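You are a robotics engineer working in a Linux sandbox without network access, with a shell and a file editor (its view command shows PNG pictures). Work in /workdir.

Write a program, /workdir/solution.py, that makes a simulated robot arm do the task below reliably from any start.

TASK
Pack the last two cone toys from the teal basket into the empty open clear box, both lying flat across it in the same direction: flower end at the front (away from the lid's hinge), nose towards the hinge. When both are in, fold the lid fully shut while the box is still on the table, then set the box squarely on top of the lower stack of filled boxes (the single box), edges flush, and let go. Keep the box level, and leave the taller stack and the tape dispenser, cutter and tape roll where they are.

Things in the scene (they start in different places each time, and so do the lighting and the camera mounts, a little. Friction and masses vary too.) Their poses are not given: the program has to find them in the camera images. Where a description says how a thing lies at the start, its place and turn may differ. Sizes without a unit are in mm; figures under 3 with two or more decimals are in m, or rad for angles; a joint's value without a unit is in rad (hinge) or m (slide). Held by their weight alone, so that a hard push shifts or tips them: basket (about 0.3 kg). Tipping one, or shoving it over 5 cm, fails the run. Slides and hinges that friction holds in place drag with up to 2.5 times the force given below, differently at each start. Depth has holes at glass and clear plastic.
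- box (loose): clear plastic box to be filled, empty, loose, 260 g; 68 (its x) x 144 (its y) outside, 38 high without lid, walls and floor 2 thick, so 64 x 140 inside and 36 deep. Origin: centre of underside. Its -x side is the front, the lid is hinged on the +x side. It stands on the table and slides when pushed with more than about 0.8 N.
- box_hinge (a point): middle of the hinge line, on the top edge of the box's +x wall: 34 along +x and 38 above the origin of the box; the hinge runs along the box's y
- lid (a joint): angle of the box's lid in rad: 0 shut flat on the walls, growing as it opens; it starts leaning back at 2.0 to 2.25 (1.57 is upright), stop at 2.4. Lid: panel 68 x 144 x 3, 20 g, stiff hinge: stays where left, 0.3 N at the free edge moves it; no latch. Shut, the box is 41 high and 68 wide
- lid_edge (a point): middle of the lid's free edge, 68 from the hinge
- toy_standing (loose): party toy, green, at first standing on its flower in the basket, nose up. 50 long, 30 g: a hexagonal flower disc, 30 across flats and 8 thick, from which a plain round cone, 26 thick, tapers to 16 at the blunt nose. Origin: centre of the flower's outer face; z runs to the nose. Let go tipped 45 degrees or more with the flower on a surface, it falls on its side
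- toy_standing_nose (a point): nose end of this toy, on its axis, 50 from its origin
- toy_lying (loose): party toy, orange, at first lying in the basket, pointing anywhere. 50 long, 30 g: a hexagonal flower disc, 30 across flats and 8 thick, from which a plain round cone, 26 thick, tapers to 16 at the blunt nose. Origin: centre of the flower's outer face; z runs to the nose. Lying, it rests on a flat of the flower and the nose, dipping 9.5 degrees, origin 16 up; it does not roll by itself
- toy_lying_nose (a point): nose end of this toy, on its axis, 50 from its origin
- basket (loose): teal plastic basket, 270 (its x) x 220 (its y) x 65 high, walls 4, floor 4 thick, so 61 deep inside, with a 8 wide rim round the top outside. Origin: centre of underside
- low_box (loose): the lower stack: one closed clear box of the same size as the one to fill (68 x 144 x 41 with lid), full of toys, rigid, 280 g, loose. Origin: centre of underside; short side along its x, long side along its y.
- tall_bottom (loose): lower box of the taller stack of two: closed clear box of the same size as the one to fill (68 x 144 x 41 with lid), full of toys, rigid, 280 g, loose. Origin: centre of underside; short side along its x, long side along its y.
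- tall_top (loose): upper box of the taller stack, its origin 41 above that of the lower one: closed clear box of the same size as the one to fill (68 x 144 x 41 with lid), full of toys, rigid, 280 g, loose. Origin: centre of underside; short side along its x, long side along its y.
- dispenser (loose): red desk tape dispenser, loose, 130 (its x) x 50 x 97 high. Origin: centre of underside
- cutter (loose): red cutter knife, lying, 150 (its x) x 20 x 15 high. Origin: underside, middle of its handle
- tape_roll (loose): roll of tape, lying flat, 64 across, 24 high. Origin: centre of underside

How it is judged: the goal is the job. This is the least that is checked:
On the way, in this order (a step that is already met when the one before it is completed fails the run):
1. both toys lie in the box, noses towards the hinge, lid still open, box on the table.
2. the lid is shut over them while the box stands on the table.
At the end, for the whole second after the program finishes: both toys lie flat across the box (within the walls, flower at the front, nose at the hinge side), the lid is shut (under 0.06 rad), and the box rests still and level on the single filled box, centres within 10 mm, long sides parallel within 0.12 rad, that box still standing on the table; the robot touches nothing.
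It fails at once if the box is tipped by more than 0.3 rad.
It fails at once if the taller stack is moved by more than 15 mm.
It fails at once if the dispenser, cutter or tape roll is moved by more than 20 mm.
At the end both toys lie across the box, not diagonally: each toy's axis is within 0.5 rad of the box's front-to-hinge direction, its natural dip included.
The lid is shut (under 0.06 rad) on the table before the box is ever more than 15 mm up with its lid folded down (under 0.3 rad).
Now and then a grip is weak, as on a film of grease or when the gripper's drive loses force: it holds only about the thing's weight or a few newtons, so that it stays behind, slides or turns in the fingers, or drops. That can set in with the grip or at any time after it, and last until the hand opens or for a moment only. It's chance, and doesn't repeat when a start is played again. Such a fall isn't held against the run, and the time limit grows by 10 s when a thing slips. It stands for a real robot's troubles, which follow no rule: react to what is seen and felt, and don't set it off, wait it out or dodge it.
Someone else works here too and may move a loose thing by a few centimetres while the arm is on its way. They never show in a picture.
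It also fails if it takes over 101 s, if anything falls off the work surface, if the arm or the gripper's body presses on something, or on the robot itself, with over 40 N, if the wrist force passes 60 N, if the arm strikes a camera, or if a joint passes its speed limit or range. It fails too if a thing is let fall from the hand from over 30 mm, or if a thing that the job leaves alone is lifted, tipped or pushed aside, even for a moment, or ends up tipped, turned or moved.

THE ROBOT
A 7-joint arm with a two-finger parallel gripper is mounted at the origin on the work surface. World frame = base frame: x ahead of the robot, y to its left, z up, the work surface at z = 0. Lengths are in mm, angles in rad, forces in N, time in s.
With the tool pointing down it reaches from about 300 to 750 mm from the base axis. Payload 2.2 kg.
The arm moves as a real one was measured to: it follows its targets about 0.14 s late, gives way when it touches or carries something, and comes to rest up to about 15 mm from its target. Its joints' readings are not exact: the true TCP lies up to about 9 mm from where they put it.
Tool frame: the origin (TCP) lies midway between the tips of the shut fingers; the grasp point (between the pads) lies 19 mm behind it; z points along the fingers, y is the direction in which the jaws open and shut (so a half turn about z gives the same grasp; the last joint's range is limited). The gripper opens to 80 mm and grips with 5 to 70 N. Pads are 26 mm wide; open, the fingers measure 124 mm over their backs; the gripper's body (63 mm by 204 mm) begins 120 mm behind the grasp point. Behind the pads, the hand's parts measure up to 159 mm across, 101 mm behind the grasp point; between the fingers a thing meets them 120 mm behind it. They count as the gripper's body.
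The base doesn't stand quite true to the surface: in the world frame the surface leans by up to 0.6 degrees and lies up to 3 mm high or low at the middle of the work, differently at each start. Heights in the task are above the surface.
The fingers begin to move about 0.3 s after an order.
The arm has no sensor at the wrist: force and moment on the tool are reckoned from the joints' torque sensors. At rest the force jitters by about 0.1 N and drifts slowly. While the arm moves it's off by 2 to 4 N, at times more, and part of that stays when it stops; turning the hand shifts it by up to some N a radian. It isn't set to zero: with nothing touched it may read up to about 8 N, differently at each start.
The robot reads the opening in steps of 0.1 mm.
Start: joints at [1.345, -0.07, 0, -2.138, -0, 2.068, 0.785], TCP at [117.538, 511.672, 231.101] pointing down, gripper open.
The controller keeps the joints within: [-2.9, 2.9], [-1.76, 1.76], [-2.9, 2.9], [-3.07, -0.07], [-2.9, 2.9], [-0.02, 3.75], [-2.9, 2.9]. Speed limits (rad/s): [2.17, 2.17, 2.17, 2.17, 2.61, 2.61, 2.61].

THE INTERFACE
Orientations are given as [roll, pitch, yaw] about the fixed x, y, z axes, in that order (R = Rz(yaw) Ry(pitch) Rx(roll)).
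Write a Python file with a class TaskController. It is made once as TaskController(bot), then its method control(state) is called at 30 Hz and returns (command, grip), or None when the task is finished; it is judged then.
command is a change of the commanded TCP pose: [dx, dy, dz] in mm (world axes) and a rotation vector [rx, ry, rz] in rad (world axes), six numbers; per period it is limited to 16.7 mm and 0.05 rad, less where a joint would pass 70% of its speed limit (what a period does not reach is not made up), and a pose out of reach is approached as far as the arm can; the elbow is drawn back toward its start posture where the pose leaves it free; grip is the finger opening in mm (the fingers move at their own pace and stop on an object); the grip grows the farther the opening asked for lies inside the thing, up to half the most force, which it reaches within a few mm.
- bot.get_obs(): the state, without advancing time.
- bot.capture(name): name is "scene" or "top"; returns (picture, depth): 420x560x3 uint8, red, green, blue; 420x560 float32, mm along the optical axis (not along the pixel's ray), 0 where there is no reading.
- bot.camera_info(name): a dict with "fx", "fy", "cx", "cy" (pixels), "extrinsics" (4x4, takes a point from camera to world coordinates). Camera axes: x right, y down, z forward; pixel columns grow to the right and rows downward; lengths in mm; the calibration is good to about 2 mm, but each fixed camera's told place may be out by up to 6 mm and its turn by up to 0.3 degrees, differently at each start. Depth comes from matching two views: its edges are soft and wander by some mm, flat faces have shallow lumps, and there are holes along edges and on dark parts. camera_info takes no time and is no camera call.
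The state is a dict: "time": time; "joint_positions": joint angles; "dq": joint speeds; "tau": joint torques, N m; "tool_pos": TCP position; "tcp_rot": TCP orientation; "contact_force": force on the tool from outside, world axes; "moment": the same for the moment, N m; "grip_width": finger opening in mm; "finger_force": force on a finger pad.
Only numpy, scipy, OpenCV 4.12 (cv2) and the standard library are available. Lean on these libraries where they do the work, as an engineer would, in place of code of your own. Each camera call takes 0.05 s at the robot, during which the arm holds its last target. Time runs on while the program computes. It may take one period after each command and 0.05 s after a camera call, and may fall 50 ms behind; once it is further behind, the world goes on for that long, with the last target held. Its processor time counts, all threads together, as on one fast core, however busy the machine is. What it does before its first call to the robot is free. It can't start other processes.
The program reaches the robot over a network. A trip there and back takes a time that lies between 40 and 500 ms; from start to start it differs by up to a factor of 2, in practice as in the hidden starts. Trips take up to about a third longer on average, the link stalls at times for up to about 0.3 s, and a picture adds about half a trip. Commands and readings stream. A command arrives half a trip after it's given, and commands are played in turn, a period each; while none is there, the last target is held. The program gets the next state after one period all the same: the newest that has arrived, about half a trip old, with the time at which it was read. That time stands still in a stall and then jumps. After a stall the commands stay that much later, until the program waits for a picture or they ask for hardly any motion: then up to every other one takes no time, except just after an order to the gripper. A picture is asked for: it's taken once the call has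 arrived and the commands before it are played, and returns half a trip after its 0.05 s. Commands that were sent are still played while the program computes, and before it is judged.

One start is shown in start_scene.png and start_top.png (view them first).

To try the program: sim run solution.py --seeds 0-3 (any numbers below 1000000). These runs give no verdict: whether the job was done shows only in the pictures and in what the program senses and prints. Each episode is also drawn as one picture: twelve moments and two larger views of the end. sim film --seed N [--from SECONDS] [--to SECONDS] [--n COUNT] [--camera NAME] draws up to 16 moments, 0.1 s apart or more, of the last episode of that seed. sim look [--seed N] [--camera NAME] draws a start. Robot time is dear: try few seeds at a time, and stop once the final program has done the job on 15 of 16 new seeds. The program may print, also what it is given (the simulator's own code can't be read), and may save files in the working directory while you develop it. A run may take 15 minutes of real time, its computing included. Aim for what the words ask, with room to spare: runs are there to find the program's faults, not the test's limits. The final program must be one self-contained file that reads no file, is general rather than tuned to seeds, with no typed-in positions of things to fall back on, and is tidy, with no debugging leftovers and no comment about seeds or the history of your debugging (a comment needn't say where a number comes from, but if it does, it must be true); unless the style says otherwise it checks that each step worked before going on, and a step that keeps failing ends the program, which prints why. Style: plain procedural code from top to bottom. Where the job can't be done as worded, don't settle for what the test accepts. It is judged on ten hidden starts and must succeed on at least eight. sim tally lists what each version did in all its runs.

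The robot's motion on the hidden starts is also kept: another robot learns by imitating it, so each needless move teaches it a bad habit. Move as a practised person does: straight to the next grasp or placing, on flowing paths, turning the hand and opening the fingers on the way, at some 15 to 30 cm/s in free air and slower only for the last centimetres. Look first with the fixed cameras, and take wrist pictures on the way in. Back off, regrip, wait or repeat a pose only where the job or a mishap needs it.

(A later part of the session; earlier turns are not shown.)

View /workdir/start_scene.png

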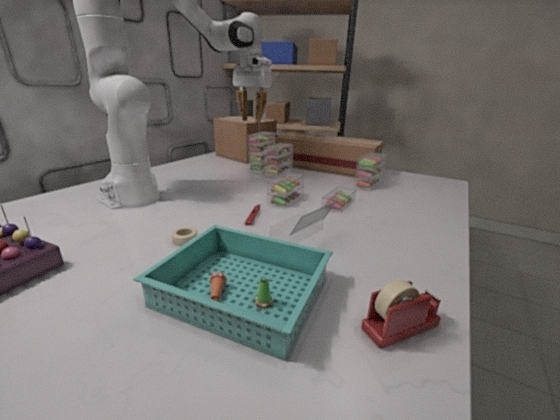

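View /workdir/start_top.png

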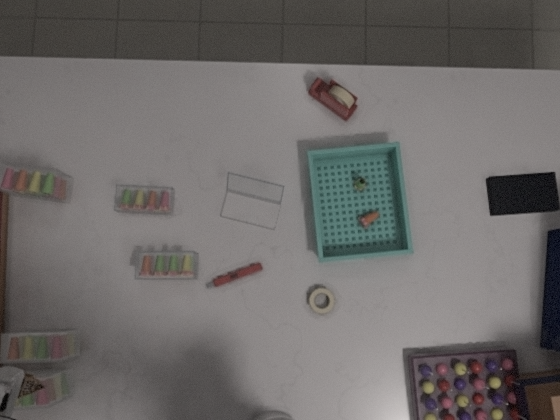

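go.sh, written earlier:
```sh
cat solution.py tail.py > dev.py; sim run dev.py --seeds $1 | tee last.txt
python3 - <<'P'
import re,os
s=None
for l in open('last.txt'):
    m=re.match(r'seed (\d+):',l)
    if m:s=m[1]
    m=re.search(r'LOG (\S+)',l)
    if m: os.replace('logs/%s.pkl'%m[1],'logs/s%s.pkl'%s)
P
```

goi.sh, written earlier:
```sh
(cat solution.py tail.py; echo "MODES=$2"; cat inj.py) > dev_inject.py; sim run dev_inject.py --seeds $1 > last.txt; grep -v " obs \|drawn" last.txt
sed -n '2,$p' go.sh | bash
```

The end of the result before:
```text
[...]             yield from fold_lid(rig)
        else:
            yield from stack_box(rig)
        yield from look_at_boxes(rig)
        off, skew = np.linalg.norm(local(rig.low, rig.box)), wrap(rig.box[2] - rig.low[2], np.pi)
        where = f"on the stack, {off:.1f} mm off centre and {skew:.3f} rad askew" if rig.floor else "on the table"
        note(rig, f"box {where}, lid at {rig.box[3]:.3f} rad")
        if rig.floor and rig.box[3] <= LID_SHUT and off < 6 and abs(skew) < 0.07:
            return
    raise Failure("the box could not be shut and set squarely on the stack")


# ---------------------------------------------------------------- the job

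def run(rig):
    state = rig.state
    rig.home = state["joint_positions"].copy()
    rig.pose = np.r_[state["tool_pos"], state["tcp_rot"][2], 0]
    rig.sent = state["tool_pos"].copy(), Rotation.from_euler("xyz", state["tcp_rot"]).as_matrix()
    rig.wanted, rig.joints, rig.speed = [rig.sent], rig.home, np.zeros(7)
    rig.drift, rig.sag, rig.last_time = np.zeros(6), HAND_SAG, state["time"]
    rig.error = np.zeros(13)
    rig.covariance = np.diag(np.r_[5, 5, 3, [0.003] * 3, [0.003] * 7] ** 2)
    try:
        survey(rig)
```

```bash
cd /workdir && cat -n solution.py | sed -n 1,480p
```

```bash
cd /workdir && cat -n solution.py | sed -n 480,900p
```

```bash
cd /workdir && cat -n solution.py | sed -n 900,1300p; cat go.sh goi.sh tail.py fin.py
```

```text
     1	"""Pack two cone toys into the clear box, shut its lid and stack it on the single filled box.
     2	
     3	Everything is located by fitting the outline of a simple solid to the pictures: clear boxes to
     4	the holes they leave in the depth, toys to their colour.  Poses are kept in the table frame (the
     5	top camera's frame, levelled so that the surface is z = 0).  The arm's error in that frame is
     6	estimated at every look from the dark cap on its wrist and from its fingers.
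     7	
     8	A hand pose is [x, y, z, yaw, tilt]: with positive tilt the fingers point along the yaw direction.
     9	A box pose is [x, y, yaw, lid angle]; a toy pose is [x, y, yaw] of its middle.  Units: mm, rad, N, s.
    10	"""
    11	from types import SimpleNamespace
    12	
    13	import cv2
    14	import numpy as np
    15	from scipy.ndimage import convolve1d
    16	from scipy.optimize import least_squares
    17	from scipy.spatial.transform import Rotation
    18	
    19	cv2.setNumThreads(1)
    20	
    21	# The arm and its hand
    22	RATE = 30
    23	LINKS = [(0, 333, 0), (0, 0, -1), (0, 316, 1), (82.5, 0, 1), (-82.5, 384, -1), (0, 0, 1), (88, 0, 1)]
    24	TOOL_LENGTH, TOOL_TWIST = 312.3, -0.785
    25	JOINT_MIN = np.array([-2.9, -1.76, -2.9, -3.07, -2.9, -0.02, -2.9])
    26	JOINT_MAX = np.array([2.9, 1.76, 2.9, -0.07, 2.9, 3.75, 2.9])
    27	JOINT_SPEED = np.array([2.17, 2.17, 2.17, 2.17, 2.61, 2.61, 2.61])
    28	ELBOW_PULL = 0.022 * np.array([0, 1, 1, 1, 1, 1, 0])          # per period
    29	# How the arm gives way, fitted to its recorded motion (SI units, up to a common factor):
    30	# a spring and a damper in each joint and at the flange, dry friction, and a lumped mass.
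    31	JOINT_SPRING, FLANGE_SPRING = np.array([16.2, 11.4, 39.1, 19.5, 28.7, 9.9, 15.0]), np.repeat([257, 19.4], 3)
    32	JOINT_DAMPER, FLANGE_DAMPER = np.array([2.32, 2.68, 4.43, 4.36, 2.02, 0.81, 1.52]), np.repeat([22.2, 2.58], 3)
    33	JOINT_FRICTION = np.array([0.52, 0.85, 0.32, 0.53, 0.73, 0.14, 0.51])
    34	JOINT_INERTIA = np.array([0.2, 0.5, 0.2, 0.15, 0, 0, 0])
    35	FLANGE_BEHIND, FLANGE_MASS, HAND_SAG, BOX_SAG = 200, 2.5, 1.35, 2.0
    36	PAD_HALF = 12.5
    37	FINGER_PROFILE = [(2, 0.4), (32, 16.4), (62, 28.5), (92, 37.5), (130, 39.5)]   # behind the tip, thickness
    38	CAP_BEHIND, CAP_OFF_AXIS, CAP_RADIUS = 381, 2, 33.7
    39	PICTURE_AGE = 0.1                                             # when the state after it was read
    40	FAST, MEDIUM, SLOW, TURN_RATE = 280, 150, 55, 1.2
    41	SMOOTHING = 7                                                 # periods to either side that round a path
    42	YAW_RANGE = (-2.05, 3.62)                                     # from the arm's own direction
    43	
    44	# The things
    45	BOX_X, BOX_Y, WALL_TOP, BOX_TOP, LID_WIDTH = 34, 72, 38, 41, 68
    46	BOX_FLOOR, BASKET_FLOOR, BASKET_TOP = 2, 4, 65
    47	TOY_DIP = 0.166
    48	TOY_MIDDLE = 24                                               # from a lying toy's origin
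    49	
    50	# The plan
    51	TRAVEL_Z, HOVER_Z, ABOVE_LID = 122, 78, 108
    52	LID_SHUT = 0.05
    53	SLOT_Y = 28
    54	TOY_OPENING, RELEASE_OPENING, EMPTY_WIDTH = 46, 39, 9
    55	PICK_TILT, PLACE_TILT = 1.0, -0.40
    56	LYING_WIDTH, STANDING_WIDTH = 19.9, 18.3                      # readings with the pads pressed into a toy
    57	STANDING_GRIP_Z, TIP_OVERLAP = 33, 17
    58	TRIES = 7
    59	
    60	
    61	class Failure(Exception):
    62	    """A step cannot be done."""
    63	
    64	
    65	def note(rig, text):
    66	    print(f"{rig.state['time']:5.1f} s  {text}")
    67	
    68	
    69	# ---------------------------------------------------------------- geometry
    70	
    71	def wrap(angle, period=2 * np.pi):
    72	    return (angle + period / 2) % period - period / 2
    73	
    74	
    75	def turn_z(angle):
    76	    c, s = np.cos(angle), np.sin(angle)
    77	    return np.array([[c, -s, 0], [s, c, 0], [0, 0, 1]])
    78	
    79	
    80	def turn_y(angle):
    81	    c, s = np.cos(angle), np.sin(angle)
    82	    return np.array([[c, 0, s], [0, 1, 0], [-s, 0, c]])
    83	
    84	
    85	def hand_axes(pose):
    86	    return turn_z(pose[3]) @ turn_y(-pose[4]) * [1, -1, -1]
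    87	
    88	
    89	def rotation_between(start, end):
    90	    return cv2.Rodrigues(end @ start.T)[0].ravel()
    91	
    92	
    93	def placed(pose, points):
    94	    """Points of a thing's own frame, in the table frame."""
    95	    return np.asarray(points, float) @ turn_z(pose[2]).T + [pose[0], pose[1], 0]
    96	
    97	
    98	def local(pose, xy):
    99	    """A place on the table, in a thing's own frame."""
   100	    return (np.asarray(xy)[:2] - pose[:2]) @ turn_z(pose[2])[:2, :2]
   101	
   102	
   103	def cuboid(xs, ys, zs):
   104	    return np.array([(x, y, z) for x in xs for y in ys for z in zs], float)
   105	
   106	
   107	def circle(radius, z, count=12):
   108	    a = np.arange(count) * 2 * np.pi / count
   109	    return np.c_[radius * np.cos(a), radius * np.sin(a), np.full(count, z)]
   110	
   111	
   112	BOX_BODY = cuboid((-BOX_X, BOX_X), (-BOX_Y, BOX_Y), (0, WALL_TOP))
   113	BOX_LID = cuboid((-LID_WIDTH, 0), (-BOX_Y, BOX_Y), (0, 3))
   114	TOY_FLOWER = np.r_[circle(16, 0), circle(16, 8)]
   115	FAINT_FLOWER = np.r_[circle(13.5, 2), circle(13.5, 8)]        # pink beside green blurs to grey
   116	TOY_CONE = np.r_[circle(13, 8), circle(8, 50)]
   117	
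   118	
   119	# A solid is a list of convex pieces, each given by its corner points.
   120	
   121	def box_solid(pose, z=0.0):
   122	    lid = BOX_LID @ turn_y(pose[3]).T + [BOX_X, 0, WALL_TOP]
   123	    return [placed(pose, piece + [0, 0, z]) for piece in (BOX_BODY, lid)]
   124	
   125	
   126	def stack_solid(pose, height):
   127	    return [placed(pose, BOX_BODY * [1, 1, height / WALL_TOP])]
   128	
   129	
   130	def toy_solid(pose, standing, floor, flower=TOY_FLOWER):
   131	    if standing:
   132	        return [piece + [pose[0], pose[1], floor] for piece in (flower, TOY_CONE)]
   133	    lay = turn_y(np.pi / 2 + TOY_DIP)
   134	    return [placed(pose, piece @ lay.T + [-TOY_MIDDLE, 0, floor + 16]) for piece in (flower, TOY_CONE)]
   135	
   136	
   137	def finger_solid(tcp, axes, opening):
   138	    finger = np.vstack([cuboid((-PAD_HALF, PAD_HALF), (0.8, thickness), (-behind,))
   139	                        for behind, thickness in FINGER_PROFILE]) + [0, opening / 2, 0]
   140	    return [finger * [1, side, 1] @ axes.T + tcp for side in (-1, 1)]
   141	
   142	
   143	# ---------------------------------------------------------------- the arm's kinematics and its error
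   144	
   145	def kinematics(q):
   146	    """TCP position, tool axes, and the origin and direction of each joint."""
   147	    frame, frames = np.eye(4), []
   148	    for (a, d, twist), angle in zip(LINKS, q):
   149	        c, s, flat = np.cos(angle), np.sin(angle), 1 - abs(twist)
   150	        frame = frame @ np.array([[c, -s, 0, a], [s * flat, c * flat, -twist, -twist * d],
   151	                                  [s * twist, c * twist, flat, flat * d], [0, 0, 0, 1]])
   152	        frames.append(frame)
   153	    frames = np.array(frames)
   154	    tcp = frame[:3, 3] + TOOL_LENGTH * frame[:3, 2]
   155	    return tcp, frame[:3, :3] @ turn_z(TOOL_TWIST), frames[:, :3, 3], frames[:, :3, 2]
   156	
   157	
   158	def jacobian_at(point, origins, directions):
   159	    """Motion of a point of the hand (m) and turn of the hand, per joint."""
   160	    return np.vstack([np.cross(directions, point - origins).T / 1000, directions.T])
   161	
   162	
   163	def follow(rig, q, place, axes, periods=1):
   164	    """The joint angles the controller will choose for a pose close to that of q."""
   165	    tcp, now, origins, directions = kinematics(q)
   166	    jacobian = jacobian_at(tcp, origins, directions)
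   167	    pull = ELBOW_PULL * periods * (rig.home - q)
   168	    change = np.r_[(place - tcp) / 1000, rotation_between(now, axes)] - jacobian @ pull
   169	    return q + pull + jacobian.T @ np.linalg.solve(jacobian @ jacobian.T + 2e-5 * np.eye(6), change)
   170	
   171	
   172	def joint_path(rig, poses, periods):
   173	    path = [rig.joints]
   174	    for pose in poses:
   175	        path.append(follow(rig, path[-1], pose[:3], hand_axes(pose), periods))
   176	    return np.array(path[1:])
   177	
   178	
   179	def joint_time(joints):
   180	    """Seconds for each step of a joint path at a comfortable share of the speed limits."""
   181	    return (abs(np.diff(joints, axis=0)) / (0.45 * JOINT_SPEED)).max(1)
   182	
   183	
   184	def error_rows(q, point):
   185	    """How a point of the hand moves with the arm's errors: base shift, base turn, joint offsets."""
   186	    _, _, origins, directions = kinematics(q)
   187	    return np.hstack([np.eye(3), np.cross(np.eye(3), point - [550, 0, 0]).T,
   188	                      np.cross(directions, point - origins).T])
   189	
   190	
   191	def arm_error(rig, point):
   192	    return error_rows(rig.state["joint_positions"], point) @ rig.error
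   193	
   194	
   195	def true_tcp(rig):
   196	    return rig.state["tool_pos"] + arm_error(rig, rig.state["tool_pos"])
   197	
   198	
   199	def update_error(rig, q, point, directions, offset, sigma):
   200	    """Kalman update: along these directions a point of the hand lies this far from its reading."""
   201	    rows = directions @ error_rows(q, point)
   202	    surprise = directions @ offset - rows @ rig.error
   203	    weight = np.linalg.inv(rows @ rig.covariance @ rows.T + sigma ** 2 * np.eye(len(rows)))
   204	    if surprise @ weight @ surprise < 20:
   205	        gain = rig.covariance @ rows.T @ weight
   206	        rig.error = rig.error + gain @ surprise
   207	        rig.covariance = rig.covariance - gain @ rows @ rig.covariance
   208	
   209	
   210	# ---------------------------------------------------------------- pictures
   211	
   212	def project(camera, points):
   213	    p = (points - camera.place) @ camera.axes
   214	    return (p[..., :2] / p[..., 2:] * camera.focal + camera.centre).astype(np.float32)
   215	
   216	
   217	def backproject(camera, pixels, z):
   218	    rays = np.c_[(np.reshape(pixels, (-1, 2)) - camera.centre) / camera.focal, np.ones(np.size(pixels) // 2)]
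   219	    rays = rays @ camera.axes.T
   220	    return camera.place + rays * (z - camera.place[2]) / rays[:, 2:]
   221	
   222	
   223	def sight_axes(camera, point):
   224	    """Two directions across the line of sight to a point, and the one along it."""
   225	    along = (point - camera.place) / np.linalg.norm(point - camera.place)
   226	    across = np.cross(camera.axes[:, 1], along)
   227	    across /= np.linalg.norm(across)
   228	    return np.array([across, np.cross(along, across), along])
   229	
   230	
   231	def level_camera(info, picture, depth):
   232	    """A camera in the table frame, found by fitting a plane to the bare surface it sees."""
   233	    rows, columns = np.indices(depth.shape)
   234	    rays = np.dstack([(columns - info["cx"]) / info["fx"], (rows - info["cy"]) / info["fy"], np.ones(depth.shape)])
   235	    axes, place = info["extrinsics"][:3, :3], info["extrinsics"][:3, 3]
   236	    points = (rays[::3, ::3] * depth[::3, ::3, None]) @ axes.T + place
   237	    colour = cv2.blur(picture, (5, 5))[::3, ::3].astype(float)
   238	    bare = ((abs(points[..., 2]) < 22) & (np.hypot(points[..., 0] - 500, points[..., 1]) < 500)
   239	            & (colour[..., 0] > 0.9 * colour[..., 1]))
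   240	    middle = np.array([550.0, 0, 0])
   241	    points = points[bare] - middle
   242	    terms, near = np.c_[points[:, :2], np.ones(len(points))], slice(None)
   243	    for limit in (8, 4, 3, 3):
   244	        plane = np.linalg.lstsq(terms[near], points[near, 2], rcond=None)[0]
   245	        near = abs(terms @ plane - points[:, 2]) < limit
   246	    lean = np.array([-plane[1], plane[0], 0])
   247	    fix = Rotation.from_rotvec(lean).as_matrix()
   248	    axes, place = fix @ axes, fix @ (place - middle - [0, 0, plane[2]]) + middle
   249	    return SimpleNamespace(axes=axes, place=place, lean=lean, ray_z=(rays @ axes[2]).astype(np.float32),
   250	                           coloured=np.zeros(depth.shape, bool),
   251	                           focal=np.array([info["fx"], info["fy"]]), centre=np.array([info["cx"], info["cy"]]))
   252	
   253	
   254	def make_view(camera, picture, depth, state):
   255	    """A picture with its heights, its holes and its colours, the surface counting as white."""
   256	    height = np.where(depth > 0, camera.ray_z * depth + np.float32(camera.place[2]), 0)
   257	    smooth = cv2.GaussianBlur(picture.astype(np.float32), (5, 5), 0.6)
   258	    surface = (depth[::6, ::6] > 0) & (abs(height[::6, ::6]) < 2)
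   259	    white = np.median(smooth[::6, ::6][surface], axis=0)
   260	    red, green, blue = (channel / level for channel, level in zip(cv2.split(smooth), white))
   261	    total = red + green + blue
   262	    return SimpleNamespace(camera=camera, depth=depth, height=height, light=total / 3, warm=red - blue,
   263	                           joints=state["joint_positions"] - PICTURE_AGE * state["dq"], opening=state["grip_width"],
   264	                           red=(red - green) / (total + 0.15), yellow=(green - blue) / (total + 0.15),
   265	                           holes=cv2.medianBlur((depth == 0).astype(np.uint8), 3))
   266	
   267	
   268	def grown(mask, pixels):
   269	    return cv2.dilate(mask.astype(np.uint8), np.ones((2 * pixels + 1,) * 2, np.uint8)) > 0
   270	
   271	
   272	def silhouette(view, solid):
   273	    mask = np.zeros(view.depth.shape, np.uint8)
   274	    for piece in solid:
   275	        corners = cv2.convexHull((project(view.camera, piece) * 16).astype(np.int32))
   276	        cv2.fillConvexPoly(mask, corners, 1, shift=4)
   277	    return mask > 0
   278	
   279	
   280	def depth_of(view, point):
   281	    return (point - view.camera.place) @ view.camera.axes[:, 2]
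   282	
   283	
   284	def indices(pixels):
   285	    return pixels[:, 1].astype(int), pixels[:, 0].astype(int)
   286	
   287	
   288	def blobs(mask, least, most=np.inf):
   289	    """The pixels (column, row) of each connected patch of a fitting size."""
   290	    _, labels, stats, _ = cv2.connectedComponentsWithStats(mask.astype(np.uint8))
   291	    return [np.argwhere(labels[y:y + h, x:x + w] == i)[:, ::-1] + [x, y]
   292	            for i, (x, y, w, h, area) in enumerate(stats) if i and least <= area <= most]
   293	
   294	
   295	# ---------------------------------------------------------------- fitting outlines
   296	
   297	def evidence(view, cover, where, soft):
   298	    """Pixels to compare with a solid: how much of each is covered, on an edge `soft` pixels wide."""
   299	    return view.camera, np.argwhere(where)[:, ::-1].astype(np.float32), cover[where].astype(np.float32), soft
   300	
   301	
   302	def mismatch(solid, evidences):
   303	    parts = []
   304	    for camera, pixels, cover, soft in evidences:
   305	        outside = np.full(len(pixels), np.inf, np.float32)
   306	        for piece in solid:
   307	            hull = cv2.convexHull(project(camera, piece))[:, 0]
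   308	            normals = (np.concatenate([hull[1:], hull[:1]]) - hull)[:, ::-1] * np.float32([1, -1])
   309	            normals /= np.hypot(*normals.T)[:, None]
   310	            outside = np.minimum(outside, (normals @ pixels.T - (normals * hull).sum(1)[:, None]).max(0))
   311	        parts.append(np.clip(0.5 - outside / soft, 0, 1) - cover)
   312	    return np.concatenate(parts)
   313	
   314	
   315	def cost_of(solid, evidences):
   316	    return float(np.sum(mismatch(solid, evidences) ** 2))
   317	
   318	
   319	def fit(solid_of, start, scale, evidences, hold=0.05):
   320	    """The parameters whose solid best explains the evidence, and the cost left.
   321	
   322	    `scale` is a change of each parameter worth about 1 mm.  What the pictures leave open
   323	    stays at its start, held by a spring that gives way beyond a few mm.
   324	    """
   325	    def residuals(x):
   326	        return np.r_[mismatch(solid_of(start + x * scale), evidences), hold * x / np.sqrt(1 + (x / 5) ** 2)]
   327	
   328	    def jacobian(x):
   329	        return np.array([residuals(x + step) - residuals(x - step) for step in 0.5 * np.eye(len(x))]).T
   330	
   331	    start, scale = np.asarray(start, float), np.asarray(scale, float)
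   332	    result = least_squares(residuals, np.zeros(len(start)), jacobian, x_scale=4.0, ftol=3e-3, max_nfev=12)
   333	    return start + result.x * scale, 2 * result.cost
   334	
   335	
   336	def edge_band(view, solid, reach):
   337	    inside = silhouette(view, solid)
   338	    return grown(inside, reach) & grown(~inside, reach)
   339	
   340	
   341	# ---------------------------------------------------------------- seeing the boxes
   342	
   343	def hole_evidence(views, solid, others, reach):
   344	    """The depth holes round a clear solid's outline, leaving out what hides it or lies behind it."""
   345	    evidences = []
   346	    for view in views:
   347	        farthest = depth_of(view, np.vstack(solid)).max()
   348	        hidden = grown((view.height > 12) & (view.depth < farthest + 30), 4) | grown(silhouette(view, others), 2)
   349	        evidences.append(evidence(view, view.holes, edge_band(view, solid, reach) & ~hidden, 1.5))
   350	    return evidences
   351	
   352	
   353	def track_clear(views, solid_of, pose, scale, others):
   354	    """Refit a clear box near its last pose, searching farther if it has been moved."""
   355	    for attempt in range(3):
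   356	        evidences = hole_evidence(views, solid_of(pose), others, 4)
   357	        found, cost = fit(solid_of, pose, scale, evidences, hold=0.5)
   358	        count = sum(len(e[1]) for e in evidences)
   359	        if count > 150 and cost < 0.035 * count and np.all(abs(found - pose) < 6 * np.array(scale)):
   360	            return found, True
   361	        pose = found
   362	        if attempt == 0:
   363	            wide = [(camera, pixels[::7], cover[::7], 6.0)
   364	                    for camera, pixels, cover, _ in hole_evidence(views, solid_of(pose), others, 24)]
   365	            shifts = [np.r_[x, y, np.zeros(len(pose) - 2)] for x in range(-45, 46, 15) for y in range(-45, 46, 15)]
   366	            pose = pose + min(shifts, key=lambda shift: cost_of(solid_of(pose + shift), wide))
   367	            pose = fit(solid_of, pose, scale, wide)[0]
   368	    return pose, False
   369	
   370	
   371	def rectangle_pose(camera, pixels, z):
   372	    """Centre and direction of the short side of the rectangle round some pixels."""
   373	    corners = cv2.boxPoints(cv2.minAreaRect(backproject(camera, pixels, z)[:, :2].astype(np.float32)))
   374	    short = min(corners[1] - corners[0], corners[2] - corners[1], key=np.linalg.norm)
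   375	    return np.r_[corners.mean(0), wrap(np.arctan2(short[1], short[0]), np.pi)]
   376	
   377	
   378	def stack_solids(stacks):
   379	    return [piece for stack in stacks for piece in stack_solid(stack, stack[3])]
   380	
   381	
   382	def filled_boxes(rig):
   383	    return stack_solids(rig.stacks + [rig.low])
   384	
   385	
   386	def find_stacks(top):
   387	    """Every stack of filled boxes as [x, y, yaw, height], and whether all of it is in the picture."""
   388	    filling = (np.maximum(top.red, top.yellow) > 0.03) & (top.light > 0.4) & ~grown(top.holes == 0, 1)
   389	    filling = cv2.morphologyEx(filling.astype(np.uint8), cv2.MORPH_CLOSE, np.ones((5, 5), np.uint8))
   390	    stacks, whole = [], []
   391	    for pixels in blobs(filling, 300):
   392	        whole.append(pixels.min() > 6 and np.all(pixels.max(0) < np.array(top.depth.shape[::-1]) - 7))
   393	        stacks.append(np.r_[rectangle_pose(top.camera, pixels, 45), 60 if whole[-1] else 4 * BOX_TOP])
   394	    for i in np.flatnonzero(whole):
   395	        for reach in (6, 3):
   396	            others = stack_solids(stacks[:i] + stacks[i + 1:])
   397	            evidences = hole_evidence([top], stack_solids([stacks[i]]), others, reach)
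   398	            stacks[i] = fit(lambda p: stack_solid(p, p[3]), stacks[i], [1, 1, 0.015, 4], evidences)[0]
   399	    return stacks, whole
   400	
   401	
   402	def find_open_box(top, scene, stacks):
   403	    others = stack_solids(stacks)
   404	    clear = (top.holes > 0) & (top.light > 0.45) & ~grown(silhouette(top, others), 2)
   405	    clear = cv2.morphologyEx(clear.astype(np.uint8), cv2.MORPH_OPEN, np.ones((9, 9), np.uint8))
   406	    fits = []
   407	    for pixels in blobs(clear, 1500, 4500):
   408	        middle = rectangle_pose(top.camera, pixels, 50)
   409	        for yaw in (middle[2], middle[2] + np.pi):
   410	            pose = np.r_[placed([*middle[:2], yaw], [-18, 0, 0])[:2], yaw, 2.1]
   411	            pose = fit(box_solid, pose, [1, 1, 0.015, 0.015], hole_evidence([top], box_solid(pose), others, 5))[0]
   412	            evidences = hole_evidence([top, scene], box_solid(pose), others, 5)
   413	            fits.append((np.mean(mismatch(box_solid(pose), evidences) ** 2), pose))
   414	    if not fits:
   415	        raise Failure("the open box is not to be seen")
   416	    return min(fits, key=lambda f: f[0])[1]
   417	
   418	
   419	def track_box(rig, views, pose, floor):
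   420	    return track_clear(views, lambda p: box_solid(p, floor), pose, [1, 1, 0.015, 0.015], filled_boxes(rig))
   421	
   422	
   423	def look_at_box(rig, views):
   424	    """Update the box's pose, and with it that of the toys inside.  False if it is not seen."""
   425	    pose, seen = track_box(rig, views, rig.box, rig.floor)
   426	    if seen:
   427	        for toy in rig.toys:
   428	            if toy.pose is not None and toy.floor == BOX_FLOOR:
   429	                toy.near = placed(pose, [*local(rig.box, toy.pose), 0])[:2]
   430	                toy.pose = np.r_[toy.near, toy.pose[2] + pose[2] - rig.box[2]]
   431	        rig.box = pose
   432	    return seen
   433	
   434	
   435	def find_box_again(rig, views):
   436	    """Find the box in a clear view: on the table or on the low box, with its lid at any angle."""
   437	    if look_at_box(rig, views):
   438	        return
   439	    floors = (0, BOX_TOP) if np.linalg.norm(rig.box[:2] - rig.low[:2]) < 100 else (0,)
   440	    fits = [(*track_box(rig, views, np.r_[rig.box[:3], lid], floor), floor)
   441	            for floor in floors for lid in (0, 0.5, 1.0, 1.6, 2.1)]
   442	    fits = [(pose, floor) for pose, seen, floor in fits if seen]
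   443	    if not fits:
   444	        raise Failure("the box is not to be seen standing level")
   445	    evidences = hole_evidence(views, [piece for f in fits for piece in box_solid(*f)], filled_boxes(rig), 20)
   446	    rig.box, rig.floor = min(fits, key=lambda f: cost_of(box_solid(*f), evidences))
   447	
   448	
   449	def look_at_low_box(rig, views, box):
   450	    pose, seen = track_clear(views, lambda p: stack_solid(p, BOX_TOP), rig.low[:3], [1, 1, 0.015],
   451	                             stack_solids(rig.stacks) + box)
   452	    if seen:
   453	        rig.low = np.r_[pose, BOX_TOP]
   454	    return seen
   455	
   456	
   457	# ---------------------------------------------------------------- seeing the toys
   458	
   459	def seen_fingers(rig, view):
   460	    tcp, axes, _, _ = kinematics(view.joints)
   461	    return finger_solid(tcp + arm_error(rig, tcp), axes, view.opening)
   462	
   463	
   464	def not_toys(rig, view):
   465	    """Where the picture shows other coloured things: boxes, tools, fingers and whatever is high up."""
   466	    return grown(silhouette(view, filled_boxes(rig) + seen_fingers(rig, view))
   467	                 | view.camera.coloured | (view.height > 60), 2)
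   468	
   469	
   470	def toy_evidence(rig, views, toy, xy):
   471	    """How far each pixel near a place differs from its surroundings towards a toy's colours."""
   472	    evidences, middle = [], np.r_[xy[:2], 22]
   473	    for view in views:
   474	        window = silhouette(view, [middle + np.r_[circle(40, -22), circle(36, 32)]])
   475	        hidden = grown((view.depth > 0) & (view.depth < depth_of(view, middle) - 45), 1) | not_toys(rig, view)
   476	        for other in rig.toys:
   477	            if other is not toy and other.pose is not None:
   478	                hidden |= grown(silhouette(view, toy_solid(other.pose, other.standing, other.floor)), 1)
   479	        where = window & ~hidden
   480	        if where.sum() < 0.3 * window.sum():
```

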